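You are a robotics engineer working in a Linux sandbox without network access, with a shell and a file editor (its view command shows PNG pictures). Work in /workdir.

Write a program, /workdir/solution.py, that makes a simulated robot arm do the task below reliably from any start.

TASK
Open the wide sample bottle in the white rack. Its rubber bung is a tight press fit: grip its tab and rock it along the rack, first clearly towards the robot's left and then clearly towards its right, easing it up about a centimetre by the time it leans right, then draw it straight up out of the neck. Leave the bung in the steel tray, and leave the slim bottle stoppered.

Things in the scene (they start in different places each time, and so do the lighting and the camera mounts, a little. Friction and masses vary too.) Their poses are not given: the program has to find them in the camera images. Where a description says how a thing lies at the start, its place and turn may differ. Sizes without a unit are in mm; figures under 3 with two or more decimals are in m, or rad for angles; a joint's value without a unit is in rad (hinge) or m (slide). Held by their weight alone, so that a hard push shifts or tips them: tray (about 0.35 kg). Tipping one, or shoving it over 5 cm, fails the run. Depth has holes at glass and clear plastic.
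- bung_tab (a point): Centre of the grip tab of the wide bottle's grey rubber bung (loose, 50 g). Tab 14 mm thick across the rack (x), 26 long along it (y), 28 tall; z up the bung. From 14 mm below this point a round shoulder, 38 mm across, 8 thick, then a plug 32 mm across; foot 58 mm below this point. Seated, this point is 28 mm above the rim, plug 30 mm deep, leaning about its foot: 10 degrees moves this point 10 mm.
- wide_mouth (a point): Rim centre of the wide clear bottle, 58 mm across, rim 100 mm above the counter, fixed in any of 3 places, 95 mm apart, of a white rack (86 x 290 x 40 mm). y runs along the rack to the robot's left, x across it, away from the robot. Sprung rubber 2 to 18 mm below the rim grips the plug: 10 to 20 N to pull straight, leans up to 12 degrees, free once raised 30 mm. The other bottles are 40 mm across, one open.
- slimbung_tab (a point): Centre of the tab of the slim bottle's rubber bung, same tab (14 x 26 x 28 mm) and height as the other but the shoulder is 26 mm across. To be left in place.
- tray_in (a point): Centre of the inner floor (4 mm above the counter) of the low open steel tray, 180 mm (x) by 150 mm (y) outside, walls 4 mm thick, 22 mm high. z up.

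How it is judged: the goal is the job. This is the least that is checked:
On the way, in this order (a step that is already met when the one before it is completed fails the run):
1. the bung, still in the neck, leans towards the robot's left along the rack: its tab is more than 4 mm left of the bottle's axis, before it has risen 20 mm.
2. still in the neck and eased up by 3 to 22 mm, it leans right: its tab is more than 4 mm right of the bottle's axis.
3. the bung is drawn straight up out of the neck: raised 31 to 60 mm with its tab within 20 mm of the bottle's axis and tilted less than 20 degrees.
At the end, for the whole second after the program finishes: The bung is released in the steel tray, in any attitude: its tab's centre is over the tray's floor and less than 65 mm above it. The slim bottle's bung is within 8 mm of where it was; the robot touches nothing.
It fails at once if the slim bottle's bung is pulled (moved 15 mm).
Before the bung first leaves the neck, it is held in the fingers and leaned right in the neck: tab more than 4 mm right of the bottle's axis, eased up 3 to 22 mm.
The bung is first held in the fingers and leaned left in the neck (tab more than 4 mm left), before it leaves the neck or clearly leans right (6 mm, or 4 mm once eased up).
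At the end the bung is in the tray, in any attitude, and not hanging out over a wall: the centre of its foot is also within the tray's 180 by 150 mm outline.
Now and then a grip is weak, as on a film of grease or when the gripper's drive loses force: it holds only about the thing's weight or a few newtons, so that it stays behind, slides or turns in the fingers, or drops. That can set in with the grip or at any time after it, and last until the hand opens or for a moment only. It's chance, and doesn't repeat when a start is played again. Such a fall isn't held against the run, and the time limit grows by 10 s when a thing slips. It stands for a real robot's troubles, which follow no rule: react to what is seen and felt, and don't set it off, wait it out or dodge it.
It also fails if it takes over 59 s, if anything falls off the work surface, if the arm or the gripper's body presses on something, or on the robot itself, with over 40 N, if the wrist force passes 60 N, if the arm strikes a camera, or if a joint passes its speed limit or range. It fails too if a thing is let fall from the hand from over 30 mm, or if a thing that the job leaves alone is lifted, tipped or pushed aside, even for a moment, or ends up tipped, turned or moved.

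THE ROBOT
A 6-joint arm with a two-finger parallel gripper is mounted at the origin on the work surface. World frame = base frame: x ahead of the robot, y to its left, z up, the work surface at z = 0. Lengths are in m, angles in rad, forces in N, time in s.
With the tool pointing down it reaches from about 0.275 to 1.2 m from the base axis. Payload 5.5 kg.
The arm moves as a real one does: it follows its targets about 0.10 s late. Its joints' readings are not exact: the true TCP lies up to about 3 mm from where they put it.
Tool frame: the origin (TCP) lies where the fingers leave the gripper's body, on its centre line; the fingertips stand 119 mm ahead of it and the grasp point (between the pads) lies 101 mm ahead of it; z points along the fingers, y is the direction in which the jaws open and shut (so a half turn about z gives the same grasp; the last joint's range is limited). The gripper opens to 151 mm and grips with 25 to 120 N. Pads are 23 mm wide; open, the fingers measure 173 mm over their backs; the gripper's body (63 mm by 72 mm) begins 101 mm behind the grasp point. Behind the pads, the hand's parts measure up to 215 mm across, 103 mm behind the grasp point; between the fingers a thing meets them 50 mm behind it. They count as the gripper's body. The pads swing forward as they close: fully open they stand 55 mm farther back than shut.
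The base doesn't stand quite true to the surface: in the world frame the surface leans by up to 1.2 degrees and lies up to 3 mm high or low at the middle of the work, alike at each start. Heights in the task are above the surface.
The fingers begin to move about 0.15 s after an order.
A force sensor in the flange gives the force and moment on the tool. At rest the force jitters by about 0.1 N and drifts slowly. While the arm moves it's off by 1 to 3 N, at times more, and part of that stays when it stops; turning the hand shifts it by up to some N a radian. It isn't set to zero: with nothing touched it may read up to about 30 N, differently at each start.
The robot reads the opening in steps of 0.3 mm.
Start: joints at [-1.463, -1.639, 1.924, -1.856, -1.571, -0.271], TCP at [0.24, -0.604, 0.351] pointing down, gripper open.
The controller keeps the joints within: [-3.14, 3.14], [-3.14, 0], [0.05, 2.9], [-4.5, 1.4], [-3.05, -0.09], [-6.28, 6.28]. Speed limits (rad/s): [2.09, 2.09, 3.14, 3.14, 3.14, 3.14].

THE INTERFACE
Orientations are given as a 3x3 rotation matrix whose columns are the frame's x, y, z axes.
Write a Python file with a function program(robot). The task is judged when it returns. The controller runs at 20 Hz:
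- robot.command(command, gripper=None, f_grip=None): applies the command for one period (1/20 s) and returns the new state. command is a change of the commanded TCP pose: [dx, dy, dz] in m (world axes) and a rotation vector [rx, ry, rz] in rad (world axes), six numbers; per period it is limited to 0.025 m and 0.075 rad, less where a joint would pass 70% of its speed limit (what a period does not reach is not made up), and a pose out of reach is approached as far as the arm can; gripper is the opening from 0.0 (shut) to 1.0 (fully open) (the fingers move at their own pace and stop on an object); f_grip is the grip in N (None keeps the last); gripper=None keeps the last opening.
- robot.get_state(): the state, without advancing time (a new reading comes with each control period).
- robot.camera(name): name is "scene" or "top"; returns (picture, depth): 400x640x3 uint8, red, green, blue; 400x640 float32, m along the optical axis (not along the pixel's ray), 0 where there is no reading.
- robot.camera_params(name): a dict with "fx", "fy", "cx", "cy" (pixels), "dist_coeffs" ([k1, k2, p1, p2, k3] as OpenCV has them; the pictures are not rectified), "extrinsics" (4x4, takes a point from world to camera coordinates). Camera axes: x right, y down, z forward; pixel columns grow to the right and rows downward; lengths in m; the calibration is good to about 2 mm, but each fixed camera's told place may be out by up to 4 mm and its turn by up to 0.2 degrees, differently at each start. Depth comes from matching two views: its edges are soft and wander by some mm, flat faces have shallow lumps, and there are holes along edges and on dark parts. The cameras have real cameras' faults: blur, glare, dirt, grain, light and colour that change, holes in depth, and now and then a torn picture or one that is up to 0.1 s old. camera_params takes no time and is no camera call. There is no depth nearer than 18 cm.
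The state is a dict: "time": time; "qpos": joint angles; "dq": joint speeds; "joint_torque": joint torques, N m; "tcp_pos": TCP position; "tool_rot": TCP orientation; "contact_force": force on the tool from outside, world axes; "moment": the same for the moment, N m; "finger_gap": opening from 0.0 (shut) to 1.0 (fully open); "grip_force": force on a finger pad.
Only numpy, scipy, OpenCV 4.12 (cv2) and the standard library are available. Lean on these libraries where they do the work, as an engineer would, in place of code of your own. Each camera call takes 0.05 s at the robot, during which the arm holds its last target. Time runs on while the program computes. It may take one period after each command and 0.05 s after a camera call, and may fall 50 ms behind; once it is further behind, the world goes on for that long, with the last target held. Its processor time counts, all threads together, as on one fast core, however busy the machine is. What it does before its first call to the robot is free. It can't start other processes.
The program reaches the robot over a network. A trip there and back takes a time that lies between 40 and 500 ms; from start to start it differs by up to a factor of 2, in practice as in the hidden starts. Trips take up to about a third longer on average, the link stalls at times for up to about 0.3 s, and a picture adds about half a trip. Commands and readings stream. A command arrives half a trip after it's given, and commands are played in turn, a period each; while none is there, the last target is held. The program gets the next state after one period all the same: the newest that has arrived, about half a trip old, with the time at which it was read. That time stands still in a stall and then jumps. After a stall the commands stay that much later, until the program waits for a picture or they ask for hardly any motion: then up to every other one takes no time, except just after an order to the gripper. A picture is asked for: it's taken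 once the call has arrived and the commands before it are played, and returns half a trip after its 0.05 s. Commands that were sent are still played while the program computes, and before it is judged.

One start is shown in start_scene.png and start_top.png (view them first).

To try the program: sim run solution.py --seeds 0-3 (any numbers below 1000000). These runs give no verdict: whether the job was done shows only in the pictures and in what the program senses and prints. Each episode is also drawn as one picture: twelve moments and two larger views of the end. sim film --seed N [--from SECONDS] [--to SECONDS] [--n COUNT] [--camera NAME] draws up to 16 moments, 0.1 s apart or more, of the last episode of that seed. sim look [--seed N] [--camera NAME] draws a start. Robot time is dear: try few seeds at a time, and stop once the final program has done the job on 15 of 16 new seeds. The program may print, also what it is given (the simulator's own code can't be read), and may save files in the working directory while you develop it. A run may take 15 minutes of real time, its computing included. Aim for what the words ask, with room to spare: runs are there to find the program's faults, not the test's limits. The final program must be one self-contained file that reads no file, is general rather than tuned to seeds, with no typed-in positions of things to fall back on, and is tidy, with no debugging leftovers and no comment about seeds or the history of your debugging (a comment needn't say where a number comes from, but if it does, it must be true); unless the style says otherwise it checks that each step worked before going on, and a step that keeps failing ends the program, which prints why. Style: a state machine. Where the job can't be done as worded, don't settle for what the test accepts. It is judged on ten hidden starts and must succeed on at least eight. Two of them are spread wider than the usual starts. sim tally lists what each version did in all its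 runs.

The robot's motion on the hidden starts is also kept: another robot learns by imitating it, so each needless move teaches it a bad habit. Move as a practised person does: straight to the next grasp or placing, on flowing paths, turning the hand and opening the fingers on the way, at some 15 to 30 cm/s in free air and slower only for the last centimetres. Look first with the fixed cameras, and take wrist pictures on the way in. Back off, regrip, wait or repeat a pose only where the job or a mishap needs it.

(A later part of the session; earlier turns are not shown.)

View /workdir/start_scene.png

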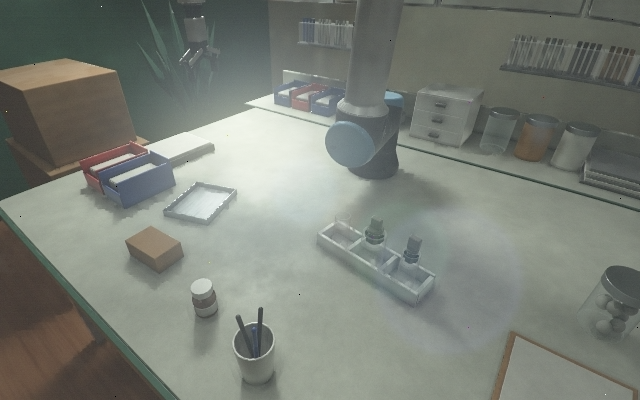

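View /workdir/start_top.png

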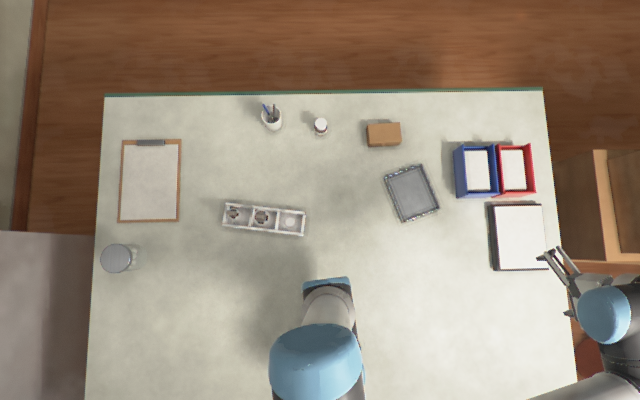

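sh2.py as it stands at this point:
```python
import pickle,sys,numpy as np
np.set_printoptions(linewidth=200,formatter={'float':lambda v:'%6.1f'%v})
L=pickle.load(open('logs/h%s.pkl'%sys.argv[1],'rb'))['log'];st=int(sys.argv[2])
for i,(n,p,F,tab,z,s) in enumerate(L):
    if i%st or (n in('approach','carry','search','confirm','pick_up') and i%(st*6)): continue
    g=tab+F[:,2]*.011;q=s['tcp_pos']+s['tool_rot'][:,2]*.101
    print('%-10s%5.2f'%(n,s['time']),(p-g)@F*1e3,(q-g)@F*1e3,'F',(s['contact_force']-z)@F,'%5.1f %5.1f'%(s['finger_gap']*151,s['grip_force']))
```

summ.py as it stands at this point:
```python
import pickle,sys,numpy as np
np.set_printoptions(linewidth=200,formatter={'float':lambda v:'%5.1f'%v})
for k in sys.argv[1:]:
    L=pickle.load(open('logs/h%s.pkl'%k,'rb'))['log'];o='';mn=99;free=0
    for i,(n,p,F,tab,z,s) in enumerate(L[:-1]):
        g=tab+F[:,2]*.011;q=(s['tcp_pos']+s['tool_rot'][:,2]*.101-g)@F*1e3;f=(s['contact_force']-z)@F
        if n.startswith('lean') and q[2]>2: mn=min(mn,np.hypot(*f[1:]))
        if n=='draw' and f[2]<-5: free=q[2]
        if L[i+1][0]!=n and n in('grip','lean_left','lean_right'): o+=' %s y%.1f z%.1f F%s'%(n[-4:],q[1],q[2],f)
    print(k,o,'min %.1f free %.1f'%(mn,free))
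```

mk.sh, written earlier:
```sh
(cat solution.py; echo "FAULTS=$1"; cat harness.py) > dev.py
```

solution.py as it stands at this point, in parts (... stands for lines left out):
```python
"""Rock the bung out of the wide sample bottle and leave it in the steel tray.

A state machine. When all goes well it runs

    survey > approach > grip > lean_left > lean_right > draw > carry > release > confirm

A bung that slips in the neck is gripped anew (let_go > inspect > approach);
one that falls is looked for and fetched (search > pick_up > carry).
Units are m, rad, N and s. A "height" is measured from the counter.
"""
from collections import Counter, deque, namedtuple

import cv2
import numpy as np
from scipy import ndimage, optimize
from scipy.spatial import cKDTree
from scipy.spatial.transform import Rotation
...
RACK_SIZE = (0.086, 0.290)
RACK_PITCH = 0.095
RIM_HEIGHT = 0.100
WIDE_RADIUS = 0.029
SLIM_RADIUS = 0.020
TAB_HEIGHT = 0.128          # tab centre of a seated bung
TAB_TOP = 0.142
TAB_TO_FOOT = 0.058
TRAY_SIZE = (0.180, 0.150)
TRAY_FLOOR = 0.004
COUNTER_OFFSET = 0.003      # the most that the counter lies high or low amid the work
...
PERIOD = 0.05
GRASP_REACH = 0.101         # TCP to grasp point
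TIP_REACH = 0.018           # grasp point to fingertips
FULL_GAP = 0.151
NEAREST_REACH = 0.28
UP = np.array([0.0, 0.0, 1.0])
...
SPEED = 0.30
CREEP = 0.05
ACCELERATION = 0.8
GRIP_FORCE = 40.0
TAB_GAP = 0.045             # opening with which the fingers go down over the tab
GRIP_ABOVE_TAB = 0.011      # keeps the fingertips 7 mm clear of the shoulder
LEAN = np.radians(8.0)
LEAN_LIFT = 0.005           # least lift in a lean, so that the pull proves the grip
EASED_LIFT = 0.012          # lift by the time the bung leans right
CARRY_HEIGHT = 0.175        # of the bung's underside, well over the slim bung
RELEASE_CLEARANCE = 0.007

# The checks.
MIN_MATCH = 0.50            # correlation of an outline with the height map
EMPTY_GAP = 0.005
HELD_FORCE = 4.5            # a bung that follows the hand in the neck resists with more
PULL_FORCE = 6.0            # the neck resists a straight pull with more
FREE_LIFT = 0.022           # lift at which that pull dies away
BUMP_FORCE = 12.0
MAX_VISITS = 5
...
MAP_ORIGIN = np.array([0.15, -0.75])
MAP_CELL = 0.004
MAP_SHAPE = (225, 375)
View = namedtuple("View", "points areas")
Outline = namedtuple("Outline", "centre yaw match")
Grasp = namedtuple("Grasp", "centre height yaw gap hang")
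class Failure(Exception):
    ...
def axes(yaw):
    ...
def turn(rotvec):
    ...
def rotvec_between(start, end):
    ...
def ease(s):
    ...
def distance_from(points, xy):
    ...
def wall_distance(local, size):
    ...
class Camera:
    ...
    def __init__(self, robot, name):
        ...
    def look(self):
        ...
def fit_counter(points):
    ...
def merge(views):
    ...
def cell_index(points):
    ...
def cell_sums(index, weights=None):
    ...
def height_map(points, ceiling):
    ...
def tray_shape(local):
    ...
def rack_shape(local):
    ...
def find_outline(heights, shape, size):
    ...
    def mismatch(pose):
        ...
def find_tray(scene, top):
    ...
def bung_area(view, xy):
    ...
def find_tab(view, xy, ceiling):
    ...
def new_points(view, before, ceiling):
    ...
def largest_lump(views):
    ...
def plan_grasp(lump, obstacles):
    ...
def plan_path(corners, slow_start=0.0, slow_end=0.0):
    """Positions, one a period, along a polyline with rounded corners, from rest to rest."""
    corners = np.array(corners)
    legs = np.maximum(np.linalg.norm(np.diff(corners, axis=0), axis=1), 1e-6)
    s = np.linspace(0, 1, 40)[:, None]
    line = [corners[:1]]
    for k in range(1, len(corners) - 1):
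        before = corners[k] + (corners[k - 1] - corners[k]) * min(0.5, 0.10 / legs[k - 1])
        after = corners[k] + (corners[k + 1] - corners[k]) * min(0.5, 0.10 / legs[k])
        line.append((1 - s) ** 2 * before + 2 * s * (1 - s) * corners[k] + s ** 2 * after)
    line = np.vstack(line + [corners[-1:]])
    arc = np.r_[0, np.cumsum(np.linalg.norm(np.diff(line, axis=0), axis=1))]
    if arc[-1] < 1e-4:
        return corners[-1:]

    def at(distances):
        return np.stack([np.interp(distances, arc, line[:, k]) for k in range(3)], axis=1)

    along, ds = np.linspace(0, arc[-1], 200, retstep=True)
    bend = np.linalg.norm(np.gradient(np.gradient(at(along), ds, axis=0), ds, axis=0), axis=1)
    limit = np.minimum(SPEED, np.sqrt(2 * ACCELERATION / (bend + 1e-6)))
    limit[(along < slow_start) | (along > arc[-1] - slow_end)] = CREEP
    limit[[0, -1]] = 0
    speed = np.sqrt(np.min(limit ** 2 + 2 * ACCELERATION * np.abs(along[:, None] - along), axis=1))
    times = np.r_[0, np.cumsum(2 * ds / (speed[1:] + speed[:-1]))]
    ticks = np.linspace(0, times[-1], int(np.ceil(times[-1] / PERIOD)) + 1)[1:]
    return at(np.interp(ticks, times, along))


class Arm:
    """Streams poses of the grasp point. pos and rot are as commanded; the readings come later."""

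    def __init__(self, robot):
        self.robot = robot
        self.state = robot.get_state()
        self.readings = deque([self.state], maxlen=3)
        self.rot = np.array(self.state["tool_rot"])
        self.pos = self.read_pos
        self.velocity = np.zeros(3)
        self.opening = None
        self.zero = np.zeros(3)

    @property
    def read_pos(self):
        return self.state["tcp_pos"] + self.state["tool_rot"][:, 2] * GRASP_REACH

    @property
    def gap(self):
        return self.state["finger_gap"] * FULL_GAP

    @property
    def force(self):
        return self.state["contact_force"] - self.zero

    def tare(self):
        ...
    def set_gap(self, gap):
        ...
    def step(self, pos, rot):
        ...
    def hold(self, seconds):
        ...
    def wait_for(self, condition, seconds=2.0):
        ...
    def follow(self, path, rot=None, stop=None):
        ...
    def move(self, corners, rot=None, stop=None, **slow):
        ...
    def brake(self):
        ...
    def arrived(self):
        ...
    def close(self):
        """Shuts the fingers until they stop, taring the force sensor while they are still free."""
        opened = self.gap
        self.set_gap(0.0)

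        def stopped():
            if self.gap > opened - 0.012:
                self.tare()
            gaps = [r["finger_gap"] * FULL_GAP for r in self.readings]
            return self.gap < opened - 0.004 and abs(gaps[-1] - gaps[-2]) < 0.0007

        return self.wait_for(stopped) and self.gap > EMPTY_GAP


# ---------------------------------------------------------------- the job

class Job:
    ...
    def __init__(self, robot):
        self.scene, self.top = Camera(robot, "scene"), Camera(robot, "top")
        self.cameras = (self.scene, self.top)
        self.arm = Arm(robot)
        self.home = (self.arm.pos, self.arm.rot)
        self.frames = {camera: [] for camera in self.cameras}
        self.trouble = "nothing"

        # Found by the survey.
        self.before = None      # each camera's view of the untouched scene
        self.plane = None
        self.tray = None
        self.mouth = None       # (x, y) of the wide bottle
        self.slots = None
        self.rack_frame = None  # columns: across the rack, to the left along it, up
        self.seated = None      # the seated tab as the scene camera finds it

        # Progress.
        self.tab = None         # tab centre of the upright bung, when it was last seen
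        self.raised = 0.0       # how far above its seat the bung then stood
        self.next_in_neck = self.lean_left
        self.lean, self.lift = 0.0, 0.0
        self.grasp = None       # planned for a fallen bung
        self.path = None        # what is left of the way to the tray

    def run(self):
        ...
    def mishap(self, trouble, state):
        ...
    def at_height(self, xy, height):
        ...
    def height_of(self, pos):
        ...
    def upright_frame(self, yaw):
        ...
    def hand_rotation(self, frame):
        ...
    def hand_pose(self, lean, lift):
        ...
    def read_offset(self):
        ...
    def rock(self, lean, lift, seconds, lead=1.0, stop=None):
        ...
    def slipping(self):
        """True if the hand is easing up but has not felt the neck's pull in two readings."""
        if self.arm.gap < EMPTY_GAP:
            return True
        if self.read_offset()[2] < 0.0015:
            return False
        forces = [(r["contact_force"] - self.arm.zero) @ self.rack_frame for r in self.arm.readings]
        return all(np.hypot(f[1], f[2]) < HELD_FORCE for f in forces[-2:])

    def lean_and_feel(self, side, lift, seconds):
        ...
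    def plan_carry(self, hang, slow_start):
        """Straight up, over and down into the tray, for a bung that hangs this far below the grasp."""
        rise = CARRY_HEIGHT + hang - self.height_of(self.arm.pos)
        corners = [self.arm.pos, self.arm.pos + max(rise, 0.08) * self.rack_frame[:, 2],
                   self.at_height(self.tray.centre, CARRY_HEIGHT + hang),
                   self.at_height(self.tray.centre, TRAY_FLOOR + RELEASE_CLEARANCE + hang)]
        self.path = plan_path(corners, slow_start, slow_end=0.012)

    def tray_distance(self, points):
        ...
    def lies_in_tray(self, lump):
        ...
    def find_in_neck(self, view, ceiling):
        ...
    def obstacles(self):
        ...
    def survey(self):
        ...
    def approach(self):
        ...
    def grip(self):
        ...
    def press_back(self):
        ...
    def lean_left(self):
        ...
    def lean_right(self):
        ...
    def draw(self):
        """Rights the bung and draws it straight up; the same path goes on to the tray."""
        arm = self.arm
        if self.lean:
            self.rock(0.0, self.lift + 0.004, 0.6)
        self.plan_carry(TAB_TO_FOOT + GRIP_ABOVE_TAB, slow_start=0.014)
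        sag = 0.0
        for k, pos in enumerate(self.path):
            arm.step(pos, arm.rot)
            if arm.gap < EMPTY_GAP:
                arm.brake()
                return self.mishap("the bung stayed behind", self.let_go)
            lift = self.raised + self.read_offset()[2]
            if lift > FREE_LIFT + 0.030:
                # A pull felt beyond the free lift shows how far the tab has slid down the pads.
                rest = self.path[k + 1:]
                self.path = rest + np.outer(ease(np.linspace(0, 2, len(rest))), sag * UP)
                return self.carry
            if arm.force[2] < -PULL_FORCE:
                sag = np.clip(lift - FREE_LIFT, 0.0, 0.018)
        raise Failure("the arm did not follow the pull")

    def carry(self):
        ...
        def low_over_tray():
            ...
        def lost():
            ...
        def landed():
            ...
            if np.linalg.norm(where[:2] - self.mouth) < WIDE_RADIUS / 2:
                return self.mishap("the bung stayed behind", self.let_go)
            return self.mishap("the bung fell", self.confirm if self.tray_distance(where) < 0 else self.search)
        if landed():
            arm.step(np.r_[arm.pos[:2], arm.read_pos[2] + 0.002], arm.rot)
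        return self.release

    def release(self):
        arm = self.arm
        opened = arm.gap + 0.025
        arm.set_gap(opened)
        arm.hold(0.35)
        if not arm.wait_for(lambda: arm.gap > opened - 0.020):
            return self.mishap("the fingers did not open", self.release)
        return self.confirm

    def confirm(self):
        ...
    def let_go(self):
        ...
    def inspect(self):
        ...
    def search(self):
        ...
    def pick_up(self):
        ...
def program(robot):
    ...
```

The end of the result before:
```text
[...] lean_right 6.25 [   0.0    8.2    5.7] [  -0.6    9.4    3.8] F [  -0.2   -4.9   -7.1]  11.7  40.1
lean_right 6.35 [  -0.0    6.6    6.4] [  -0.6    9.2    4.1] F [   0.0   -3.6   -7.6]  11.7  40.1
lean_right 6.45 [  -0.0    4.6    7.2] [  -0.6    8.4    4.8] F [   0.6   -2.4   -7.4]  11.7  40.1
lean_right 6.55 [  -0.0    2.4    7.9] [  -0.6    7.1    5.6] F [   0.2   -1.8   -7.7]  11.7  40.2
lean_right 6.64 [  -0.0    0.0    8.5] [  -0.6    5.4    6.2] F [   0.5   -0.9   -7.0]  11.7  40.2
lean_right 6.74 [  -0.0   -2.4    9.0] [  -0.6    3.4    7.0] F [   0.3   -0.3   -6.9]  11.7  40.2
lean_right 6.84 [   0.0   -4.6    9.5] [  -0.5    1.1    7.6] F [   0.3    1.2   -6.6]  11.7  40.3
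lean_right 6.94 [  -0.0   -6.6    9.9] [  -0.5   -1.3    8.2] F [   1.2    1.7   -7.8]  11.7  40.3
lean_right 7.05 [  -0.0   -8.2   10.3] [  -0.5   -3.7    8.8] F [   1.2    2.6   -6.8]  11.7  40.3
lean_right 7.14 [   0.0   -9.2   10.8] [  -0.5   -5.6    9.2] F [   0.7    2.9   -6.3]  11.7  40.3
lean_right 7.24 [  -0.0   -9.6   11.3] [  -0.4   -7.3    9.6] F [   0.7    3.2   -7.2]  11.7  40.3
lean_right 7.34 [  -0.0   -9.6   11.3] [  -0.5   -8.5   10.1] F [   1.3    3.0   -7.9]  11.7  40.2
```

```bash
cd /workdir; python3 - <<'E'
s=open('solution.py').read()
def r(a,b):
    global s
    assert s.count(a)==1,a
    s=s.replace(a,b)
r("RELEASE_CLEARANCE = 0.007\n","RELEASE_CLEARANCE = 0.007\nSLIDE_ALLOWANCE = 0.010     # further clearance for a bung that may have slid down the pads\n")
r("""    @property
    def force(self):""","""    @property
    def empty(self):
        return self.gap < EMPTY_GAP

    @property
    def weak(self):
        return self.state["grip_force"] < 0.7 * GRIP_FORCE

    @property
    def force(self):""")
r("self.wait_for(stopped) and self.gap > EMPTY_GAP","self.wait_for(stopped) and not self.empty")
r('''True if the hand is easing up but has not felt the neck's pull in two readings."""
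        if self.arm.gap < EMPTY_GAP:''','''True if the grip fails, or the hand eases up without feeling the neck pull back."""
        if self.arm.empty or self.arm.weak:''')
r("""        self.path = None        # what is left of the way to the tray
""","""        self.path = None        # what is left of the way to the tray
        self.slide = 0.0        # how much lower than planned the bung may hang
""")
r("        self.path = plan_path(corners, slow_start, slow_end=0.012)\n","        self.path = deque(plan_path(corners, slow_start, slow_end=0.012))\n        self.slide = 0.0\n")
a=s.index("        if self.lean:\n");b=s.index("    def release(self)")
s=s[:a]+'''        if self.lean and not self.rock(0.0, self.lift + 0.004, 0.6, stop=lambda: arm.weak):
            return self.mishap("the grip gave way in the neck", self.let_go)
        self.plan_carry(TAB_TO_FOOT + GRIP_ABOVE_TAB, slow_start=0.014)
        while self.path:
            arm.step(self.path.popleft(), arm.rot)
            if arm.empty:
                arm.brake()
                return self.mishap("the bung stayed behind", self.let_go)
            if arm.weak:
                self.slide = max(self.slide, SLIDE_ALLOWANCE)
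            lift = self.raised + self.read_offset()[2]
            if lift > FREE_LIFT + 0.030:
                return self.carry
            if arm.force[2] < -PULL_FORCE:
                # A pull felt beyond the free lift shows how far the tab has slid down the pads.
                self.slide = max(self.slide, min(lift - FREE_LIFT, 0.018))
        raise Failure("the arm did not follow the pull")

    def carry(self):
        """Takes the bung down to just over the tray's floor."""
        arm = self.arm
        higher = 0.0
        while self.path:
            if arm.weak:
                self.slide = max(self.slide, SLIDE_ALLOWANCE)
            higher = min(higher + 0.002, self.slide)
            arm.step(self.path.popleft() + higher * UP, arm.rot)
            where = arm.read_pos
            over_tray = self.tray_distance(where) < 0
            if arm.empty:
                arm.brake()
                if np.linalg.norm(where[:2] - self.mouth) < WIDE_RADIUS / 2:
                    return self.mishap("the bung stayed behind", self.let_go)
                return self.mishap("the bung fell", self.confirm if over_tray else self.search)
            if over_tray and self.height_of(where) < RIM_HEIGHT and arm.force[2] > BUMP_FORCE:
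                arm.step(where + 0.002 * UP, arm.rot)       # it has landed early: take the load off
                break
        return self.release

'''+s[b:]
open('solution.py','w').write(s)
E
sh mk.sh "[('draw',14,9,18)]"; cat >> dev.py <<'E'
_lr=Job.lean_right
def lean_right(self):
    if not hasattr(self,'once'):
        self.once=1; self.rock(0,.018,1.2); return self.mishap('forced',self.let_go)
    return _lr(self)
Job.lean_right=lean_right
E
sim run dev.py --seeds 105|grep -v drawn;  python3 sh2.py 16 2 | grep -E "^press|^lean_r|^draw"|tail -52
```

```text
seed 105: ran (23.6 s, 0.29 s of it while the program computed)
  peaks (forces smoothed over 0.04 s; joint_speed as a share of its limit): {'wrist_N': 14.03, 'joint_speed': 0.33}
  printed:
    6.2 s: forced; next: let_go
    inject draw 14
    12.3 s: the bung fell; next: search
    The bung is in the tray.
    log 16 {'approach': 139, 'grip': 32, 'lean_left': 17, 'lean_right': 41, 'let_go': 22, 'press_back': 15, 'draw': 44, 'carry': 38, 'search': 47, 'release': 7, 'confirm': 13}
1 run
lean_right 5.08 [  -0.0    9.6    4.3] [  -0.9    9.0    3.0] F [  -2.1   -3.1   -9.5]  11.1  40.5
lean_right 5.18 [  -0.0    9.4    5.4] [  -1.0    9.5    3.5] F [  -1.5   -2.7   -9.5]  11.1  40.5
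lean_right 5.28 [  -0.0    8.9    6.6] [  -1.0    9.5    4.3] F [  -2.3   -2.5   -9.3]  11.1  40.5
lean_right 5.38 [  -0.0    8.1    7.8] [  -1.0    9.0    5.5] F [  -2.0   -1.9   -9.7]  11.1  40.5
lean_right 5.48 [   0.0    7.1    9.0] [  -0.9    8.3    6.7] F [  -1.8   -1.1   -9.3]  11.1  40.5
lean_right 5.58 [  -0.0    6.0   10.2] [  -0.9    7.4    7.8] F [  -1.6   -1.3   -9.7]  11.1  40.5
lean_right 5.67 [  -0.0    4.8   11.3] [  -0.9    6.4    9.0] F [  -1.5   -0.3   -9.0]  11.1  40.5
lean_right 5.78 [   0.0    3.6   12.5] [  -0.9    5.1   10.3] F [  -1.6   -0.4   -9.3]  11.1  40.5
lean_right 5.88 [  -0.0    2.5   13.6] [  -0.9    3.9   11.5] F [  -0.7   -0.7   -9.4]  11.1  40.5
lean_right 5.98 [  -0.0    1.5   14.7] [  -0.8    2.8   12.6] F [  -1.9   -0.5   -9.5]  11.1  40.5
lean_right 6.08 [  -0.0    0.7   15.8] [  -0.8    1.8   13.7] F [  -1.1    0.2   -9.4]  11.1  40.5
lean_right 6.17 [   0.0    0.2   16.9] [  -0.8    1.1   14.7] F [  -1.0   -0.0   -8.7]  11.1  40.5
press_back 8.97 [  -0.0    0.0   -0.8] [  -0.3    0.0   -0.2] F [  -3.5    0.2    2.3]  11.4  40.1
press_back 9.07 [  -0.0   -0.0   -2.3] [  -0.1   -0.1   -0.7] F [  -5.0   -0.3    8.2]  11.4  41.4
press_back 9.17 [  -0.0   -0.0   -3.8] [  -0.0   -0.1   -1.9] F [  -5.3   -0.0    8.5]  11.4  41.4
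press_back 9.28 [  -0.0    0.0   -5.3] [  -0.0   -0.1   -3.5] F [  -5.4   -0.3    8.5]  11.4  41.3
press_back 9.38 [  -0.0    0.0   -6.8] [  -0.1   -0.1   -5.1] F [  -5.2   -0.2    8.6]  11.4  41.3
press_back 9.47 [  -0.0    0.0   -8.4] [  -0.1   -0.1   -6.6] F [  -5.3    0.4    8.6]  11.4  41.3
press_back 9.57 [   0.0   -0.0   -9.1] [  -0.1   -0.1   -8.0] F [  -5.8    0.4    8.5]  11.4  41.3
lean_right 9.68 [  -0.0    0.0   -0.0] [  -0.1   -0.1    0.2] F [  -5.8   -0.0    8.3]  11.4  41.1
lean_right 9.78 [   0.0   -0.4    1.0] [  -0.2   -0.1    0.3] F [  -4.6   -0.3    3.5]  11.4  40.3
lean_right 9.88 [   0.0   -1.5    1.8] [  -0.5   -0.4    0.6] F [  -1.4   -0.6   -5.4]  11.4  39.8
lean_right 9.97 [  -0.0   -3.0    2.3] [  -0.7   -1.3    1.0] F [  -1.7    0.3   -7.0]  11.1  39.9
lean_right10.07 [  -0.0   -4.8    2.8] [  -0.8   -2.5    1.5] F [  -1.6    0.2   -7.1]  11.1  39.9
lean_right10.17 [  -0.0   -6.6    3.2] [  -0.9   -4.2    1.9] F [  -2.0    0.3   -7.1]  11.1  40.0
lean_right10.28 [  -0.0   -8.1    3.6] [  -0.8   -6.1    2.3] F [  -2.6    0.3   -6.5]  11.1  40.0
lean_right10.37 [  -0.0   -9.2    3.9] [  -0.8   -7.4    2.6] F [  -2.4    0.7   -6.8]  11.1  40.0
lean_right10.43 [  -0.0   -9.6    4.3] [  -0.8   -8.2    2.9] F [  -2.0    0.8   -7.3]  11.1  40.0
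draw      10.57 [  -0.0   -9.4    4.7] [  -0.9   -9.2    3.4] F [  -2.8    0.4   -6.8]  11.1  40.0
draw      10.68 [  -0.0   -8.1    5.5] [  -0.9   -9.1    3.7] F [  -2.9   -0.1   -7.7]  11.1  40.0
draw      10.78 [  -0.0   -6.0    6.4] [  -0.9   -8.2    4.3] F [  -2.6   -1.0   -8.0]  11.1  40.1
draw      10.88 [   0.0   -3.6    7.2] [  -1.0   -6.4    5.2] F [  -2.8   -1.0   -7.3]  11.1  40.2
draw      10.97 [  -0.0   -1.5    8.0] [  -1.0   -4.1    6.0] F [  -3.3   -1.9   -7.8]  11.1  40.2
draw      11.07 [  -0.0   -0.2    8.7] [  -1.0   -1.9    6.8] F [  -3.1   -1.3   -7.9]  11.1  40.2
draw      11.12 [  -0.0   -0.0   10.2] [  -1.0   -1.0    7.2] F [  -3.2   -1.0   -8.5]  11.1  40.2
draw      11.12 [  -0.0   -0.0   14.1] [  -1.0   -1.0    7.2] F [  -3.2   -1.0   -8.5]  11.1  40.2
draw      11.12 [  -0.0   -0.0   19.0] [  -1.0   -1.0    7.2] F [  -3.2   -1.0   -8.5]  11.1  40.2
draw      11.47 [  -0.0   -0.0   24.4] [  -1.0    0.3    9.4] F [  -2.7   -0.9   -8.7]  11.1  40.3
draw      11.57 [  -0.0   -0.0   35.6] [  -1.1    0.3   11.7] F [  -1.6   -0.8   -7.6]  11.9  33.8
draw      11.68 [   0.0   -0.0   54.6] [  -0.1    0.0   17.5] F [  -0.2   -0.5   -0.4]  17.9   0.0
draw      11.78 [   0.3   -7.9   75.0] [  -0.1    0.0   23.0] F [   0.1    0.2   -1.5]  17.9   0.0
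draw      11.87 [   1.2  -30.5   89.1] [  -0.3    0.1   31.3] F [  -0.5   -0.4   -2.1]  17.9   0.0
draw      11.97 [   2.3  -59.2   95.6] [  -0.3   -0.2   49.0] F [   0.3    0.9   -1.7]  17.9   0.0
draw      18.82 [  -0.0    0.0   -0.0] [  -0.1   -0.0    0.0] F [  -2.3    0.3    3.1]  13.0  38.1
draw      18.93 [   0.0    0.0    2.8] [  -0.1   -0.0    0.0] F [  -2.3    0.2    3.1]  13.0  38.1
draw      19.02 [   0.0    0.0    7.8] [  -0.3    0.0    0.6] F [  -2.1    0.2   -1.4]  12.8  38.0
draw      19.12 [  -0.0    0.0   12.8] [  -0.3    0.1    3.8] F [  -0.1   -0.4   -1.5]  12.5  37.6
draw      19.23 [   0.0    0.0   21.0] [  -0.1    0.0    8.8] F [  -0.0   -0.2   -1.3]  12.5  37.6
draw      19.32 [   0.0    0.0   37.1] [  -0.1    0.0   13.8] F [   1.0    0.5   -1.9]  12.5  37.6
draw      19.43 [   0.1   -4.6   57.7] [  -0.3    0.1   24.5] F [   0.5   -1.0   -2.7]  12.5  37.6
```

```bash
cd /workdir; python3 - <<'E'
s=open('solution.py').read()
s=s.replace("""A bung that slips in the neck is gripped anew (let_go > inspect > approach);
one that falls is looked for and fetched (search > pick_up > carry).""","""A bung that slips in the neck is gripped anew (let_go > inspect > approach > grip, and
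press_back if it stands too high to be rocked); one that falls is looked for and fetched
(search > pick_up > carry). A step that keeps failing ends the program, which prints why.""")
open('solution.py','w').write(s)
E
sed -n '/^class Job/,$p' solution.py; sim run solution.py --seeds 300-307 | grep -vE "drawn|printed"
```

```text
class Job:
    """Each state is a method that does its step, checks it and returns the next state."""

    def __init__(self, robot):
        self.scene, self.top = Camera(robot, "scene"), Camera(robot, "top")
        self.cameras = (self.scene, self.top)
        self.arm = Arm(robot)
        self.home = (self.arm.pos, self.arm.rot)
        self.frames = {camera: [] for camera in self.cameras}
        self.trouble = "nothing"

        # Found by the survey.
        self.before = None      # each camera's view of the untouched scene
        self.plane = None
        self.tray = None
        self.mouth = None       # (x, y) of the wide bottle
        self.slots = None
        self.rack_frame = None  # columns: across the rack, to the left along it, up
        self.seated = None      # the seated tab as the scene camera finds it

        # Progress.
        self.tab = None         # tab centre of the upright bung, when it was last seen
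        self.raised = 0.0       # how far above its seat the bung then stood
        self.next_in_neck = self.lean_left
        self.lean, self.lift = 0.0, 0.0
        self.grasp = None       # planned for a fallen bung
        self.path = None        # what is left of the way to the tray
        self.slide = 0.0        # how much lower than planned the bung may hang

    def run(self):
        state, visits = self.survey, Counter()
        while state is not None:
            visits[state.__name__] += 1
            if visits[state.__name__] > MAX_VISITS:
                raise Failure(f"{state.__name__} was tried {MAX_VISITS} times; last, {self.trouble}")
            state = state()

    def mishap(self, trouble, state):
        self.trouble = trouble
        print(f"{self.arm.state['time']:.1f} s: {trouble}; next: {state.__name__}")
        return state

    # Helpers.

    def at_height(self, xy, height):
        return np.r_[xy, self.plane @ np.r_[xy, 1.0] + height]

    def height_of(self, pos):
        return pos[2] - self.at_height(pos[:2], 0.0)[2]

    def upright_frame(self, yaw):
        """A frame square on the counter with its x axis at yaw."""
        z = np.r_[-self.plane[:2], 1.0]
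        y = np.cross(z, [np.cos(yaw), np.sin(yaw), 0.0])
        frame = np.c_[np.cross(y, z), y, z]
        return frame / np.linalg.norm(frame, axis=0)

    def hand_rotation(self, frame):
        """Pointing down with the jaws along the frame's x axis, the nearer way round."""
        x, y, z = frame.T
        sign = 1.0 if x @ self.arm.rot[:, 1] > 0 else -1.0
        return np.c_[sign * y, sign * x, -z]

    def hand_pose(self, lean, lift):
        """Where the hand holds the bung leaned left about its foot and lifted."""
        across, _, up = self.rack_frame.T
        tilt = turn(-lean * across)
        foot = self.tab + (lift - TAB_TO_FOOT) * up
        return foot + tilt @ up * (TAB_TO_FOOT + GRIP_ABOVE_TAB), tilt @ self.hand_rotation(self.rack_frame)

    def read_offset(self):
        """The hand's read position from where it gripped, in the rack's frame."""
        return (self.arm.read_pos - self.hand_pose(0.0, 0.0)[0]) @ self.rack_frame

    def rock(self, lean, lift, seconds, lead=1.0, stop=None):
        """Swings to a lean and lift; with lead below 1 the lift comes first."""
        steps = round(seconds / PERIOD)
        lean_0, lift_0 = self.lean, self.lift
        for s in np.arange(1, steps + 1) / steps:
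            self.lean = lean_0 + (lean - lean_0) * ease(s)
            self.lift = lift_0 + (lift - lift_0) * s ** lead
            self.arm.step(*self.hand_pose(self.lean, self.lift))
            if stop and stop():
                return False
        return True

    def slipping(self):
        """True if the grip fails, or the hand eases up without feeling the neck pull back."""
        if self.arm.empty or self.arm.weak:
            return True
        if self.read_offset()[2] < 0.0015:
            return False
        forces = [(r["contact_force"] - self.arm.zero) @ self.rack_frame for r in self.arm.readings]
        return all(np.hypot(f[1], f[2]) < HELD_FORCE for f in forces[-2:])

    def lean_and_feel(self, side, lift, seconds):
        """Leans to a side (1 left, -1 right) while easing up. False if the bung did not come along."""
        lead = 0.75 if self.lift == 0 else 1.0
        if not self.rock(side * LEAN, lift, seconds, lead, self.slipping):
            return False
        reach = 0.85 * np.sin(LEAN) * (TAB_TO_FOOT + GRIP_ABOVE_TAB)
        there = self.arm.wait_for(lambda: self.slipping() or side * self.read_offset()[1] > reach)
        return there and not self.slipping()

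    def plan_carry(self, hang, slow_start):
        """Straight up, over and down into the tray, for a bung that hangs this far below the grasp."""
        rise = CARRY_HEIGHT + hang - self.height_of(self.arm.pos)
        corners = [self.arm.pos, self.arm.pos + max(rise, 0.08) * self.rack_frame[:, 2],
                   self.at_height(self.tray.centre, CARRY_HEIGHT + hang),
                   self.at_height(self.tray.centre, TRAY_FLOOR + RELEASE_CLEARANCE + hang)]
        self.path = deque(plan_path(corners, slow_start, slow_end=0.012))
        self.slide = 0.0

    def tray_distance(self, points):
        return wall_distance((points[..., :2] - self.tray.centre) @ axes(self.tray.yaw), TRAY_SIZE)

    def lies_in_tray(self, lump):
        return lump is not None and np.percentile(self.tray_distance(lump), 97) < 0.002

    def find_in_neck(self, view, ceiling):
        """Updates the bung's place from a scene view; False if it doesn't stand in the neck."""
        seen = find_tab(view, self.mouth, ceiling)
        if seen is None:
            return False
        shift = seen - self.seated
        if np.hypot(shift[0], shift[1]) > 0.014 or shift[2] < -0.008:
            return False
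        self.raised = max(shift[2], 0.0)
        self.tab = self.at_height(self.mouth + shift[:2], TAB_HEIGHT + self.raised)
        if self.raised < EASED_LIFT / 2:
            self.next_in_neck = self.lean_left      # hardly eased up: the rocking starts over
        return True

    def obstacles(self):
        """Points on all that stood there at first, with the glass, which gives no depth, filled in."""
        seen = np.vstack([view.points for view in self.before.values()])
        seen = seen[seen[:, 2] > 0.012]
        parts = [seen[(distance_from(seen, self.mouth) > 0.03) | (seen[:, 2] < RIM_HEIGHT)]]
        angle, height = np.mgrid[0:2 * np.pi:0.2, 0.01:RIM_HEIGHT + 0.001:0.005].reshape(2, -1)
        for slot in self.slots:
            radius = WIDE_RADIUS if np.linalg.norm(slot - self.mouth) < WIDE_RADIUS else SLIM_RADIUS
            parts.append(np.c_[slot + radius * np.c_[np.cos(angle), np.sin(angle)], height])
        return np.vstack(parts)

    # States.

    def survey(self):
        """Finds the rack, the wide bung and the tray. Each try adds a picture per camera."""
        for camera in self.cameras:
            self.frames[camera].append(camera.look())
        self.before = {camera: merge(self.frames[camera]) for camera in self.cameras}
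        scene, top = self.before[self.scene], self.before[self.top]

        rack = find_outline(height_map(top.points[top.points[:, 2] < 0.06], 0.04), rack_shape, RACK_SIZE)
        if rack.match < MIN_MATCH:
            return self.mishap("the rack is not found", self.survey)
        self.tray = find_tray(scene, top)
        if self.tray is None:
            return self.mishap("the tray is not found", self.survey)

        # The wide bung covers a clearly larger area than the slim one.
        self.slots = [rack.centre + k * RACK_PITCH * axes(rack.yaw)[:, 1] for k in (-1, 0, 1)]
        areas = np.array([[bung_area(view, slot) for view in (scene, top)] for slot in self.slots])
        _, slim, wide = np.argsort(areas.sum(axis=1))
        tabs = [find_tab(view, self.slots[wide], TAB_TOP + 0.012) for view in (scene, top)]
        whole = [tab for tab, area in zip(tabs, areas[wide]) if tab is not None and area > 950e-6]
        if not whole or areas[wide].sum() < 1.2 * areas[slim].sum():
            return self.mishap("the wide bung is not told from the slim one", self.survey)

        # Where the cameras put the counter further off level zero than it can be, the error is theirs.
        self.plane = np.mean([camera.plane for camera in self.cameras], axis=0)
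        level = self.at_height((rack.centre + self.tray.centre) / 2, 0.0)[2]
        self.plane[2] += np.clip(level, -COUNTER_OFFSET, COUNTER_OFFSET) - level

        self.mouth = np.mean(whole, axis=0)[:2]
        self.seated = np.r_[self.mouth, TAB_TOP] if tabs[0] is None else tabs[0]
        self.tab = self.at_height(self.mouth, TAB_HEIGHT)
        self.rack_frame = self.upright_frame(rack.yaw)
        return self.approach

    def approach(self):
        """Brings the open fingers down over the tab."""
        arm = self.arm
        self.lean, self.lift = 0.0, 0.0
        pos, rot = self.hand_pose(0.0, 0.0)
        far = np.linalg.norm((pos - arm.pos)[:2]) > 0.03
        arm.set_gap(TAB_GAP)
        arm.move([pos + (0.09 if far else 0.04) * self.rack_frame[:, 2], pos], rot, slow_end=0.012)
        return self.grip

    def grip(self):
        arm = self.arm
        if not arm.close() or not arm.arrived() or arm.gap > 0.020:
            return self.mishap("the tab is not between the fingers", self.let_go)
        if self.next_in_neck != self.draw and self.raised > EASED_LIFT:
            return self.press_back
        return self.next_in_neck

    def press_back(self):
        """Pushes a bung that slips have left high back down, so that it is rocked well in the neck."""
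        self.rock(0.0, EASED_LIFT - LEAN_LIFT - self.raised, 0.6)
        if not self.arm.wait_for(lambda: self.read_offset()[2] < self.lift + 0.001):
            return self.mishap("the bung did not go back down", self.let_go)
        self.tab = self.tab + self.lift * self.rack_frame[:, 2]
        self.raised, self.lift = self.raised + self.lift, 0.0
        return self.next_in_neck

    def lean_left(self):
        if not self.lean_and_feel(1, LEAN_LIFT, 0.8):
            return self.mishap("the bung did not follow to the left", self.let_go)
        self.next_in_neck = self.lean_right
        return self.lean_right

    def lean_right(self):
        lift = max(EASED_LIFT - self.raised, self.lift + LEAN_LIFT)
        if not self.lean_and_feel(-1, lift, 1.2 if self.lean else 0.8):
            return self.mishap("the bung did not follow to the right", self.let_go)
        self.next_in_neck = self.draw
        return self.draw

    def draw(self):
        """Rights the bung and draws it straight up; the same path goes on to the tray."""
        arm = self.arm
        if self.lean and not self.rock(0.0, self.lift + 0.004, 0.6, stop=lambda: arm.weak):
            return self.mishap("the grip gave way in the neck", self.let_go)
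        self.plan_carry(TAB_TO_FOOT + GRIP_ABOVE_TAB, slow_start=0.014)
        while self.path:
            arm.step(self.path.popleft(), arm.rot)
            if arm.empty:
                arm.brake()
                return self.mishap("the bung stayed behind", self.let_go)
            if arm.weak:
                self.slide = max(self.slide, SLIDE_ALLOWANCE)
            lift = self.raised + self.read_offset()[2]
            if lift > FREE_LIFT + 0.030:
                return self.carry
            if arm.force[2] < -PULL_FORCE:
                # A pull felt beyond the free lift shows how far the tab has slid down the pads.
                self.slide = max(self.slide, min(lift - FREE_LIFT, 0.018))
        raise Failure("the arm did not follow the pull")

    def carry(self):
        """Takes the bung down to just over the tray's floor."""
        arm = self.arm
        higher = 0.0
        while self.path:
            if arm.weak:
                self.slide = max(self.slide, SLIDE_ALLOWANCE)
            higher = min(higher + 0.002, self.slide)
            arm.step(self.path.popleft() + higher * UP, arm.rot)
            where = arm.read_pos
            over_tray = self.tray_distance(where) < 0
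            if arm.empty:
                arm.brake()
                if np.linalg.norm(where[:2] - self.mouth) < WIDE_RADIUS / 2:
                    return self.mishap("the bung stayed behind", self.let_go)
                return self.mishap("the bung fell", self.confirm if over_tray else self.search)
            if over_tray and self.height_of(where) < RIM_HEIGHT and arm.force[2] > BUMP_FORCE:
                arm.step(where + 0.002 * UP, arm.rot)       # it has landed early: take the load off
                break
        return self.release

    def release(self):
        arm = self.arm
        opened = arm.gap + 0.025
        arm.set_gap(opened)
        arm.hold(0.35)
        if not arm.wait_for(lambda: arm.gap > opened - 0.020):
            return self.mishap("the fingers did not open", self.release)
        return self.confirm

    def confirm(self):
        """Lifts the hand clear and looks whether the bung is in the tray."""
        arm = self.arm
        arm.move([self.at_height(arm.pos[:2], max(self.height_of(arm.pos), 0.135))])
        arm.hold(0.1)
        new = new_points(self.scene.look(), self.before[self.scene], 0.09)
        near = self.tray_distance(new.points) < 0.06
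        if self.lies_in_tray(largest_lump([View(new.points[near], new.areas[near])])):
            return None
        return self.mishap("the bung is not seen in the tray", self.search)

    def let_go(self):
        """Opens the fingers and lifts them until the scene camera sees the tab under them."""
        arm = self.arm
        arm.set_gap(TAB_GAP)
        if not arm.wait_for(lambda: arm.gap > 0.028):
            return self.mishap("the fingers did not open", self.let_go)
        above, rot = self.hand_pose(0.0, min(self.lift, 0.015) + 0.065)
        above[2] = max(above[2], arm.pos[2])
        arm.move([above], rot)
        arm.hold(0.15)
        return self.inspect

    def inspect(self):
        ceiling = self.height_of(self.arm.pos) - TIP_REACH - 0.008
        if self.find_in_neck(merge([self.scene.look(), self.scene.look()]), ceiling):
            return self.approach
        return self.mishap("the bung is not seen in the neck", self.search)

    def search(self):
        """Takes the arm out of the cameras' view and finds where the bung has come to rest."""
        arm = self.arm
        pos, rot = self.home
        arm.set_gap(0.065)
        arm.move([np.r_[arm.pos[:2], max(arm.pos[2], pos[2])], pos], rot)
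        arm.hold(0.15)
        last = None
        for _ in range(6):
            views = {camera: camera.look() for camera in self.cameras}
            if self.find_in_neck(views[self.scene], TAB_TOP + 0.045):
                return self.approach
            lump = largest_lump([new_points(views[c], self.before[c], 0.16) for c in self.cameras])
            centre = None if lump is None else lump.mean(axis=0)
            if centre is not None and last is not None and np.linalg.norm(centre - last) < 0.004:
                break
            last = centre
        if lump is None:
            raise Failure("the bung is nowhere to be seen")
        if self.next_in_neck != self.draw:
            print("The bung left the neck before it was felt to lean both ways.")
        if self.lies_in_tray(lump):
            return None
        self.grasp = plan_grasp(lump, self.obstacles())
        if self.grasp is None:
            return self.mishap("there is no room for the fingers around the bung", self.search)
        if np.linalg.norm(self.grasp.centre) < NEAREST_REACH:
            raise Failure("the bung lies too near the robot's base to be reached")
        return self.pick_up

    def pick_up(self):
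        arm, grasp = self.arm, self.grasp
        pos = self.at_height(grasp.centre, grasp.height)
        rot = self.hand_rotation(self.upright_frame(grasp.yaw))
        arm.tare()
        arm.set_gap(grasp.gap)
        down = arm.move([np.r_[grasp.centre, arm.pos[2]], pos], rot, slow_end=0.025,
                        stop=lambda: arm.force[2] > BUMP_FORCE)
        if not down or not arm.close():
            arm.set_gap(grasp.gap)
            return self.mishap("the fallen bung was missed", self.search)
        self.plan_carry(grasp.hang, slow_start=0.005)
        return self.carry


def program(robot):
    try:
        Job(robot).run()
    except Failure as failure:
        print(f"Stopped: {failure}.")
    else:
        print("The bung is in the tray.")
seed 300: ran (16.57 s, 0.27 s of it while the program computed)
  peaks (forces smoothed over 0.04 s; joint_speed as a share of its limit): {'wrist_N': 12.28, 'joint_speed': 0.42}
    5.0 s: the bung did not follow to the left; next: let_go
    The bung is in the tray.
seed 301: ran (15.08 s, 0.32 s of it while the program computed)
  peaks (forces smoothed over 0.04 s; joint_speed as a share of its limit): {'wrist_N': 10.13, 'joint_speed': 0.36}
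    4.4 s: the bung did not follow to the left; next: let_go
    The bung is in the tray.
seed 302: ran (12.42 s, 0.33 s of it while the program computed)
  peaks (forces smoothed over 0.04 s; joint_speed as a share of its limit): {'wrist_N': 13.98, 'joint_speed': 0.35}
    The bung is in the tray.
seed 303: ran (12.24 s, 0.47 s of it while the program computed)
  peaks (forces smoothed over 0.04 s; joint_speed as a share of its limit): {'wrist_N': 13.57, 'joint_speed': 0.35}
    The bung is in the tray.
seed 304: ran (12.16 s, 0.5 s of it while the program computed)
  peaks (forces smoothed over 0.04 s; joint_speed as a share of its limit): {'wrist_N': 12.46, 'joint_speed': 0.33}
    The bung is in the tray.
seed 305: ran (11.94 s, 0.48 s of it while the program computed)
  peaks (forces smoothed over 0.04 s; joint_speed as a share of its limit): {'wrist_N': 9.21, 'joint_speed': 0.3}
    The bung is in the tray.
seed 306: ran (13.27 s, 0.47 s of it while the program computed)
  peaks (forces smoothed over 0.04 s; joint_speed as a share of its limit): {'wrist_N': 11.44, 'joint_speed': 0.34}
    The bung is in the tray.
seed 307: ran (15.34 s, 0.38 s of it while the program computed)
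  peaks (forces smoothed over 0.04 s; joint_speed as a share of its limit): {'wrist_N': 9.51, 'joint_speed': 0.35}
    6.0 s: the bung did not follow to the right; next: let_go
    The bung is in the tray.
8 run
```

```bash
cd /workdir; sh mk.sh "[]"; sim run dev.py --seeds 300,301 | grep -vE "drawn|printed|peaks"; python3 summ.py 17 18; sim run solution.py --seeds 308-315 | grep -vE "printed"
```

```text
seed 300: ran (13.42 s, 0.13 s of it while the program computed)
    The bung is in the tray.
    log 18 {'approach': 75, 'grip': 11, 'lean_left': 17, 'lean_right': 24, 'draw': 27, 'carry': 56, 'release': 7, 'confirm': 13}
seed 301: ran (11.98 s, 0.25 s of it while the program computed)
    The bung is in the tray.
    log 17 {'approach': 61, 'grip': 11, 'lean_left': 17, 'lean_right': 25, 'draw': 26, 'carry': 39, 'release': 7, 'confirm': 13}
2 run
17  grip y-0.2 z0.5 F[  1.0   0.5   4.5] left y8.7 z3.5 F[  1.2  -6.3  -7.2] ight y-8.2 z10.1 F[  2.8   4.9  -7.6] min 7.7 free 19.2
18  grip y0.1 z0.3 F[ -4.6  -1.2   9.4] left y8.2 z3.0 F[ -0.7  -4.0  -7.7] ight y-8.3 z9.9 F[  0.7   2.7  -7.5] min 6.8 free 19.9
seed 308: ran (12.43 s, 0.46 s of it while the program computed)
  peaks (forces smoothed over 0.04 s; joint_speed as a share of its limit): {'wrist_N': 10.64, 'joint_speed': 0.28}
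    The bung is in the tray.
seed 309: ran (11.98 s, 0.5 s of it while the program computed)
  peaks (forces smoothed over 0.04 s; joint_speed as a share of its limit): {'wrist_N': 14.78, 'joint_speed': 0.34}
    The bung is in the tray.
seed 310: ran (16.17 s, 0.33 s of it while the program computed)
  peaks (forces smoothed over 0.04 s; joint_speed as a share of its limit): {'wrist_N': 14.04, 'joint_speed': 0.37}
    4.9 s: the bung did not follow to the left; next: let_go
    The bung is in the tray.
seed 311: ran (13.42 s, 0.57 s of it while the program computed)
  peaks (forces smoothed over 0.04 s; joint_speed as a share of its limit): {'wrist_N': 15.51, 'joint_speed': 0.45}
    The bung is in the tray.
seed 312: ran (12.29 s, 0.59 s of it while the program computed)
  peaks (forces smoothed over 0.04 s; joint_speed as a share of its limit): {'wrist_N': 11.86, 'joint_speed': 0.33}
    The bung is in the tray.
seed 313: ran (12.67 s, 0.49 s of it while the program computed)
  peaks (forces smoothed over 0.04 s; joint_speed as a share of its limit): {'wrist_N': 11.79, 'joint_speed': 0.31}
    The bung is in the tray.
seed 314: ran (13.24 s, 0.28 s of it while the program computed)
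  peaks (forces smoothed over 0.04 s; joint_speed as a share of its limit): {'wrist_N': 9.41, 'joint_speed': 0.32}
    The bung is in the tray.
seed 315: ran (15.67 s, 0.66 s of it while the program computed)
  peaks (forces smoothed over 0.04 s; joint_speed as a share of its limit): {'wrist_N': 11.46, 'joint_speed': 0.34}
    5.3 s: the bung did not follow to the left; next: let_go
    The bung is in the tray.
seed 308 drawn, picture: /workdir/pics/film_72_308.png
seed 309 drawn, picture: /workdir/pics/film_72_309.png
seed 310 drawn, picture: /workdir/pics/film_72_310.png
seed 311 drawn, picture: /workdir/pics/film_72_311.png
seed 312 drawn, picture: /workdir/pics/film_72_312.png
seed 313 drawn, picture: /workdir/pics/film_72_313.png
seed 314 drawn, picture: /workdir/pics/film_72_314.png
seed 315 drawn, picture: /workdir/pics/film_72_315.png
8 run
```

```bash
cd /workdir; python3 - <<'E'
import cv2,glob,numpy as np
T=[]
for s in range(300,316):
    f=sorted(glob.glob(f'pics/film_*_{s}.png'),key=lambda p:int(p.split('_')[1]))[0];im=cv2.imread(f)[675+150:675+380,600+120:600+440]
    im=((im/im.max())**.8*255).astype(np.uint8);im=cv2.resize(im,None,fx=1.5,fy=1.5,interpolation=2);cv2.putText(im,str(s),(5,20),0,.7,(0,255,255),2);T.append(im)
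cv2.imwrite('a.png',np.vstack([np.hstack(T[i:i+4]) for i in range(0,16,4)]))
E
sim tally | tail -8; sim film --seed 310 --from 4.5 --to 14 --n 16
```

View /workdir/a.png

```text
version 9, dev.py: 1 runs, on seeds 105; peak wrist force 14 N, highest fall 0 mm, largest shift of a thing to be left alone 0 mm
version 10, cap.py: 20 runs, on seeds 200-219; peak wrist force 0 N, highest fall 0 mm, largest shift of a thing to be left alone 0 mm
version 11, dev.py: 1 runs, on seeds 105; peak wrist force 14 N, highest fall 4 mm, largest shift of a thing to be left alone 0 mm
version 12, dev.py: 1 runs, on seeds 3; peak wrist force 18 N, highest fall 2 mm, largest shift of a thing to be left alone 0 mm
version 13, dev.py: 2 runs, on seeds 103,219; peak wrist force 12 N, highest fall 145 mm, largest shift of a thing to be left alone 0 mm
version 14, dev.py: 1 runs, on seeds 105; peak wrist force 14 N, highest fall 2 mm, largest shift of a thing to be left alone 0 mm
version 15, solution.py as it stands: 16 runs, on seeds 300-315; peak wrist force 16 N, highest fall 7 mm, largest shift of a thing to be left alone 0 mm
version 16, dev.py: 2 runs, on seeds 300-301; peak wrist force 11 N, highest fall 3 mm, largest shift of a thing to be left alone 0 mm
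picture: /workdir/pics/part_0_310.png
```

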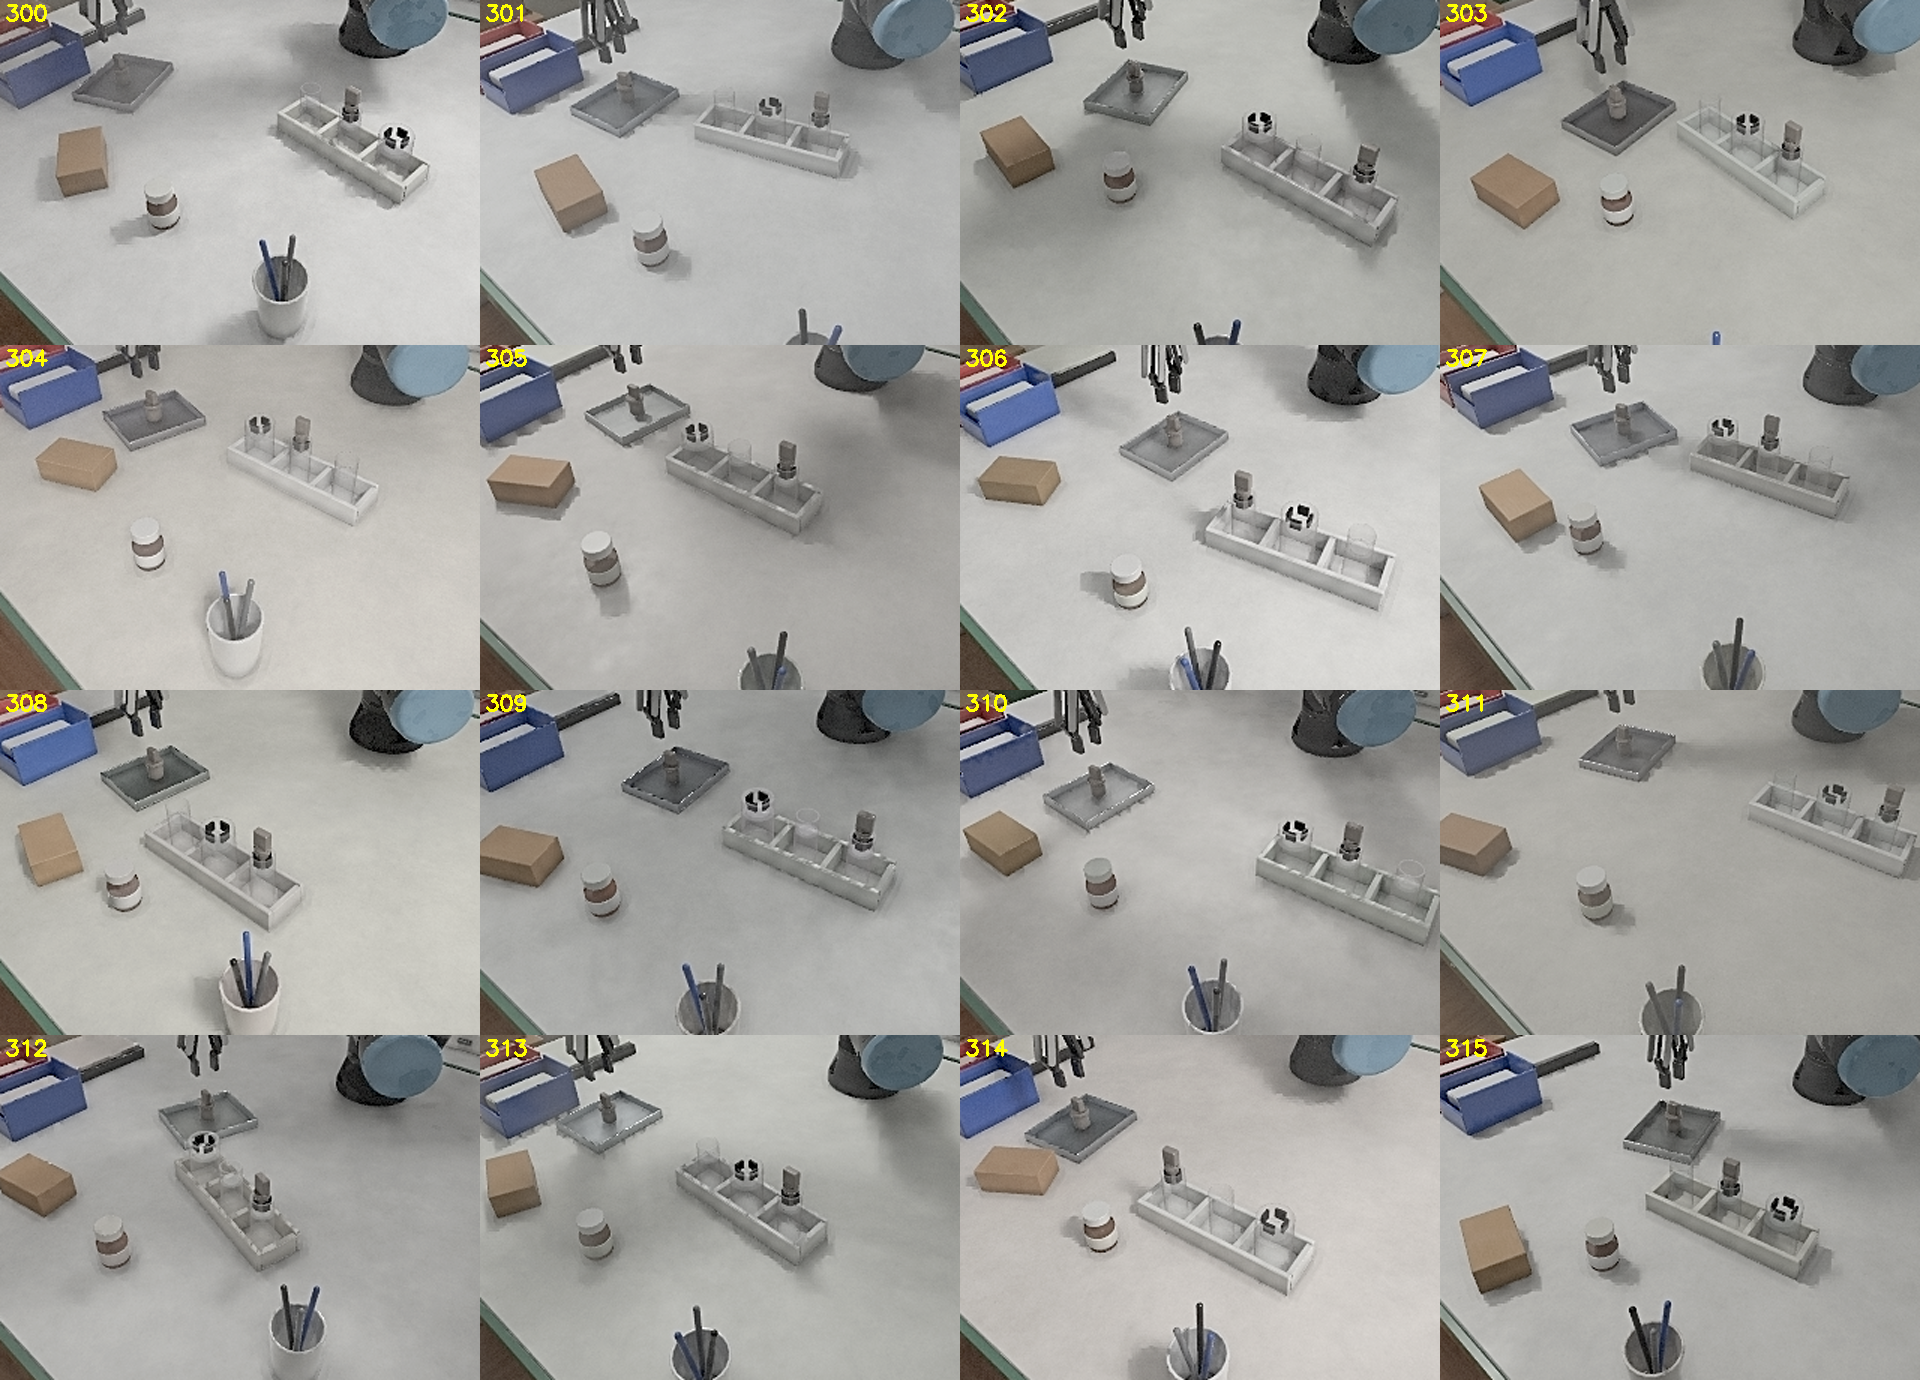

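```bash
cd /workdir; sim tally | head -10; grep -nE "seed|open\(|pickle" solution.py
```

```text
versions 1-4: 17 runs
version 5, dev.py: 1 runs, on seeds 6; peak wrist force 8 N, highest fall 3 mm, largest shift of a thing to be left alone 0 mm
version 6, dev.py: 1 runs, on seeds 0; peak wrist force 12 N, highest fall 94 mm, largest shift of a thing to be left alone 0 mm
version 7, dev.py: 1 runs, on seeds 5; peak wrist force 10 N, highest fall 55 mm, largest shift of a thing to be left alone 0 mm
version 8, solution.py: 8 runs, on seeds 100-107; peak wrist force 14 N, highest fall 3 mm, largest shift of a thing to be left alone 0 mm
version 9, dev.py: 1 runs, on seeds 105; peak wrist force 14 N, highest fall 0 mm, largest shift of a thing to be left alone 0 mm
version 10, cap.py: 20 runs, on seeds 200-219; peak wrist force 0 N, highest fall 0 mm, largest shift of a thing to be left alone 0 mm
version 11, dev.py: 1 runs, on seeds 105; peak wrist force 14 N, highest fall 4 mm, largest shift of a thing to be left alone 0 mm
version 12, dev.py: 1 runs, on seeds 3; peak wrist force 18 N, highest fall 2 mm, largest shift of a thing to be left alone 0 mm
version 13, dev.py: 2 runs, on seeds 103,219; peak wrist force 12 N, highest fall 145 mm, largest shift of a thing to be left alone 0 mm
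```

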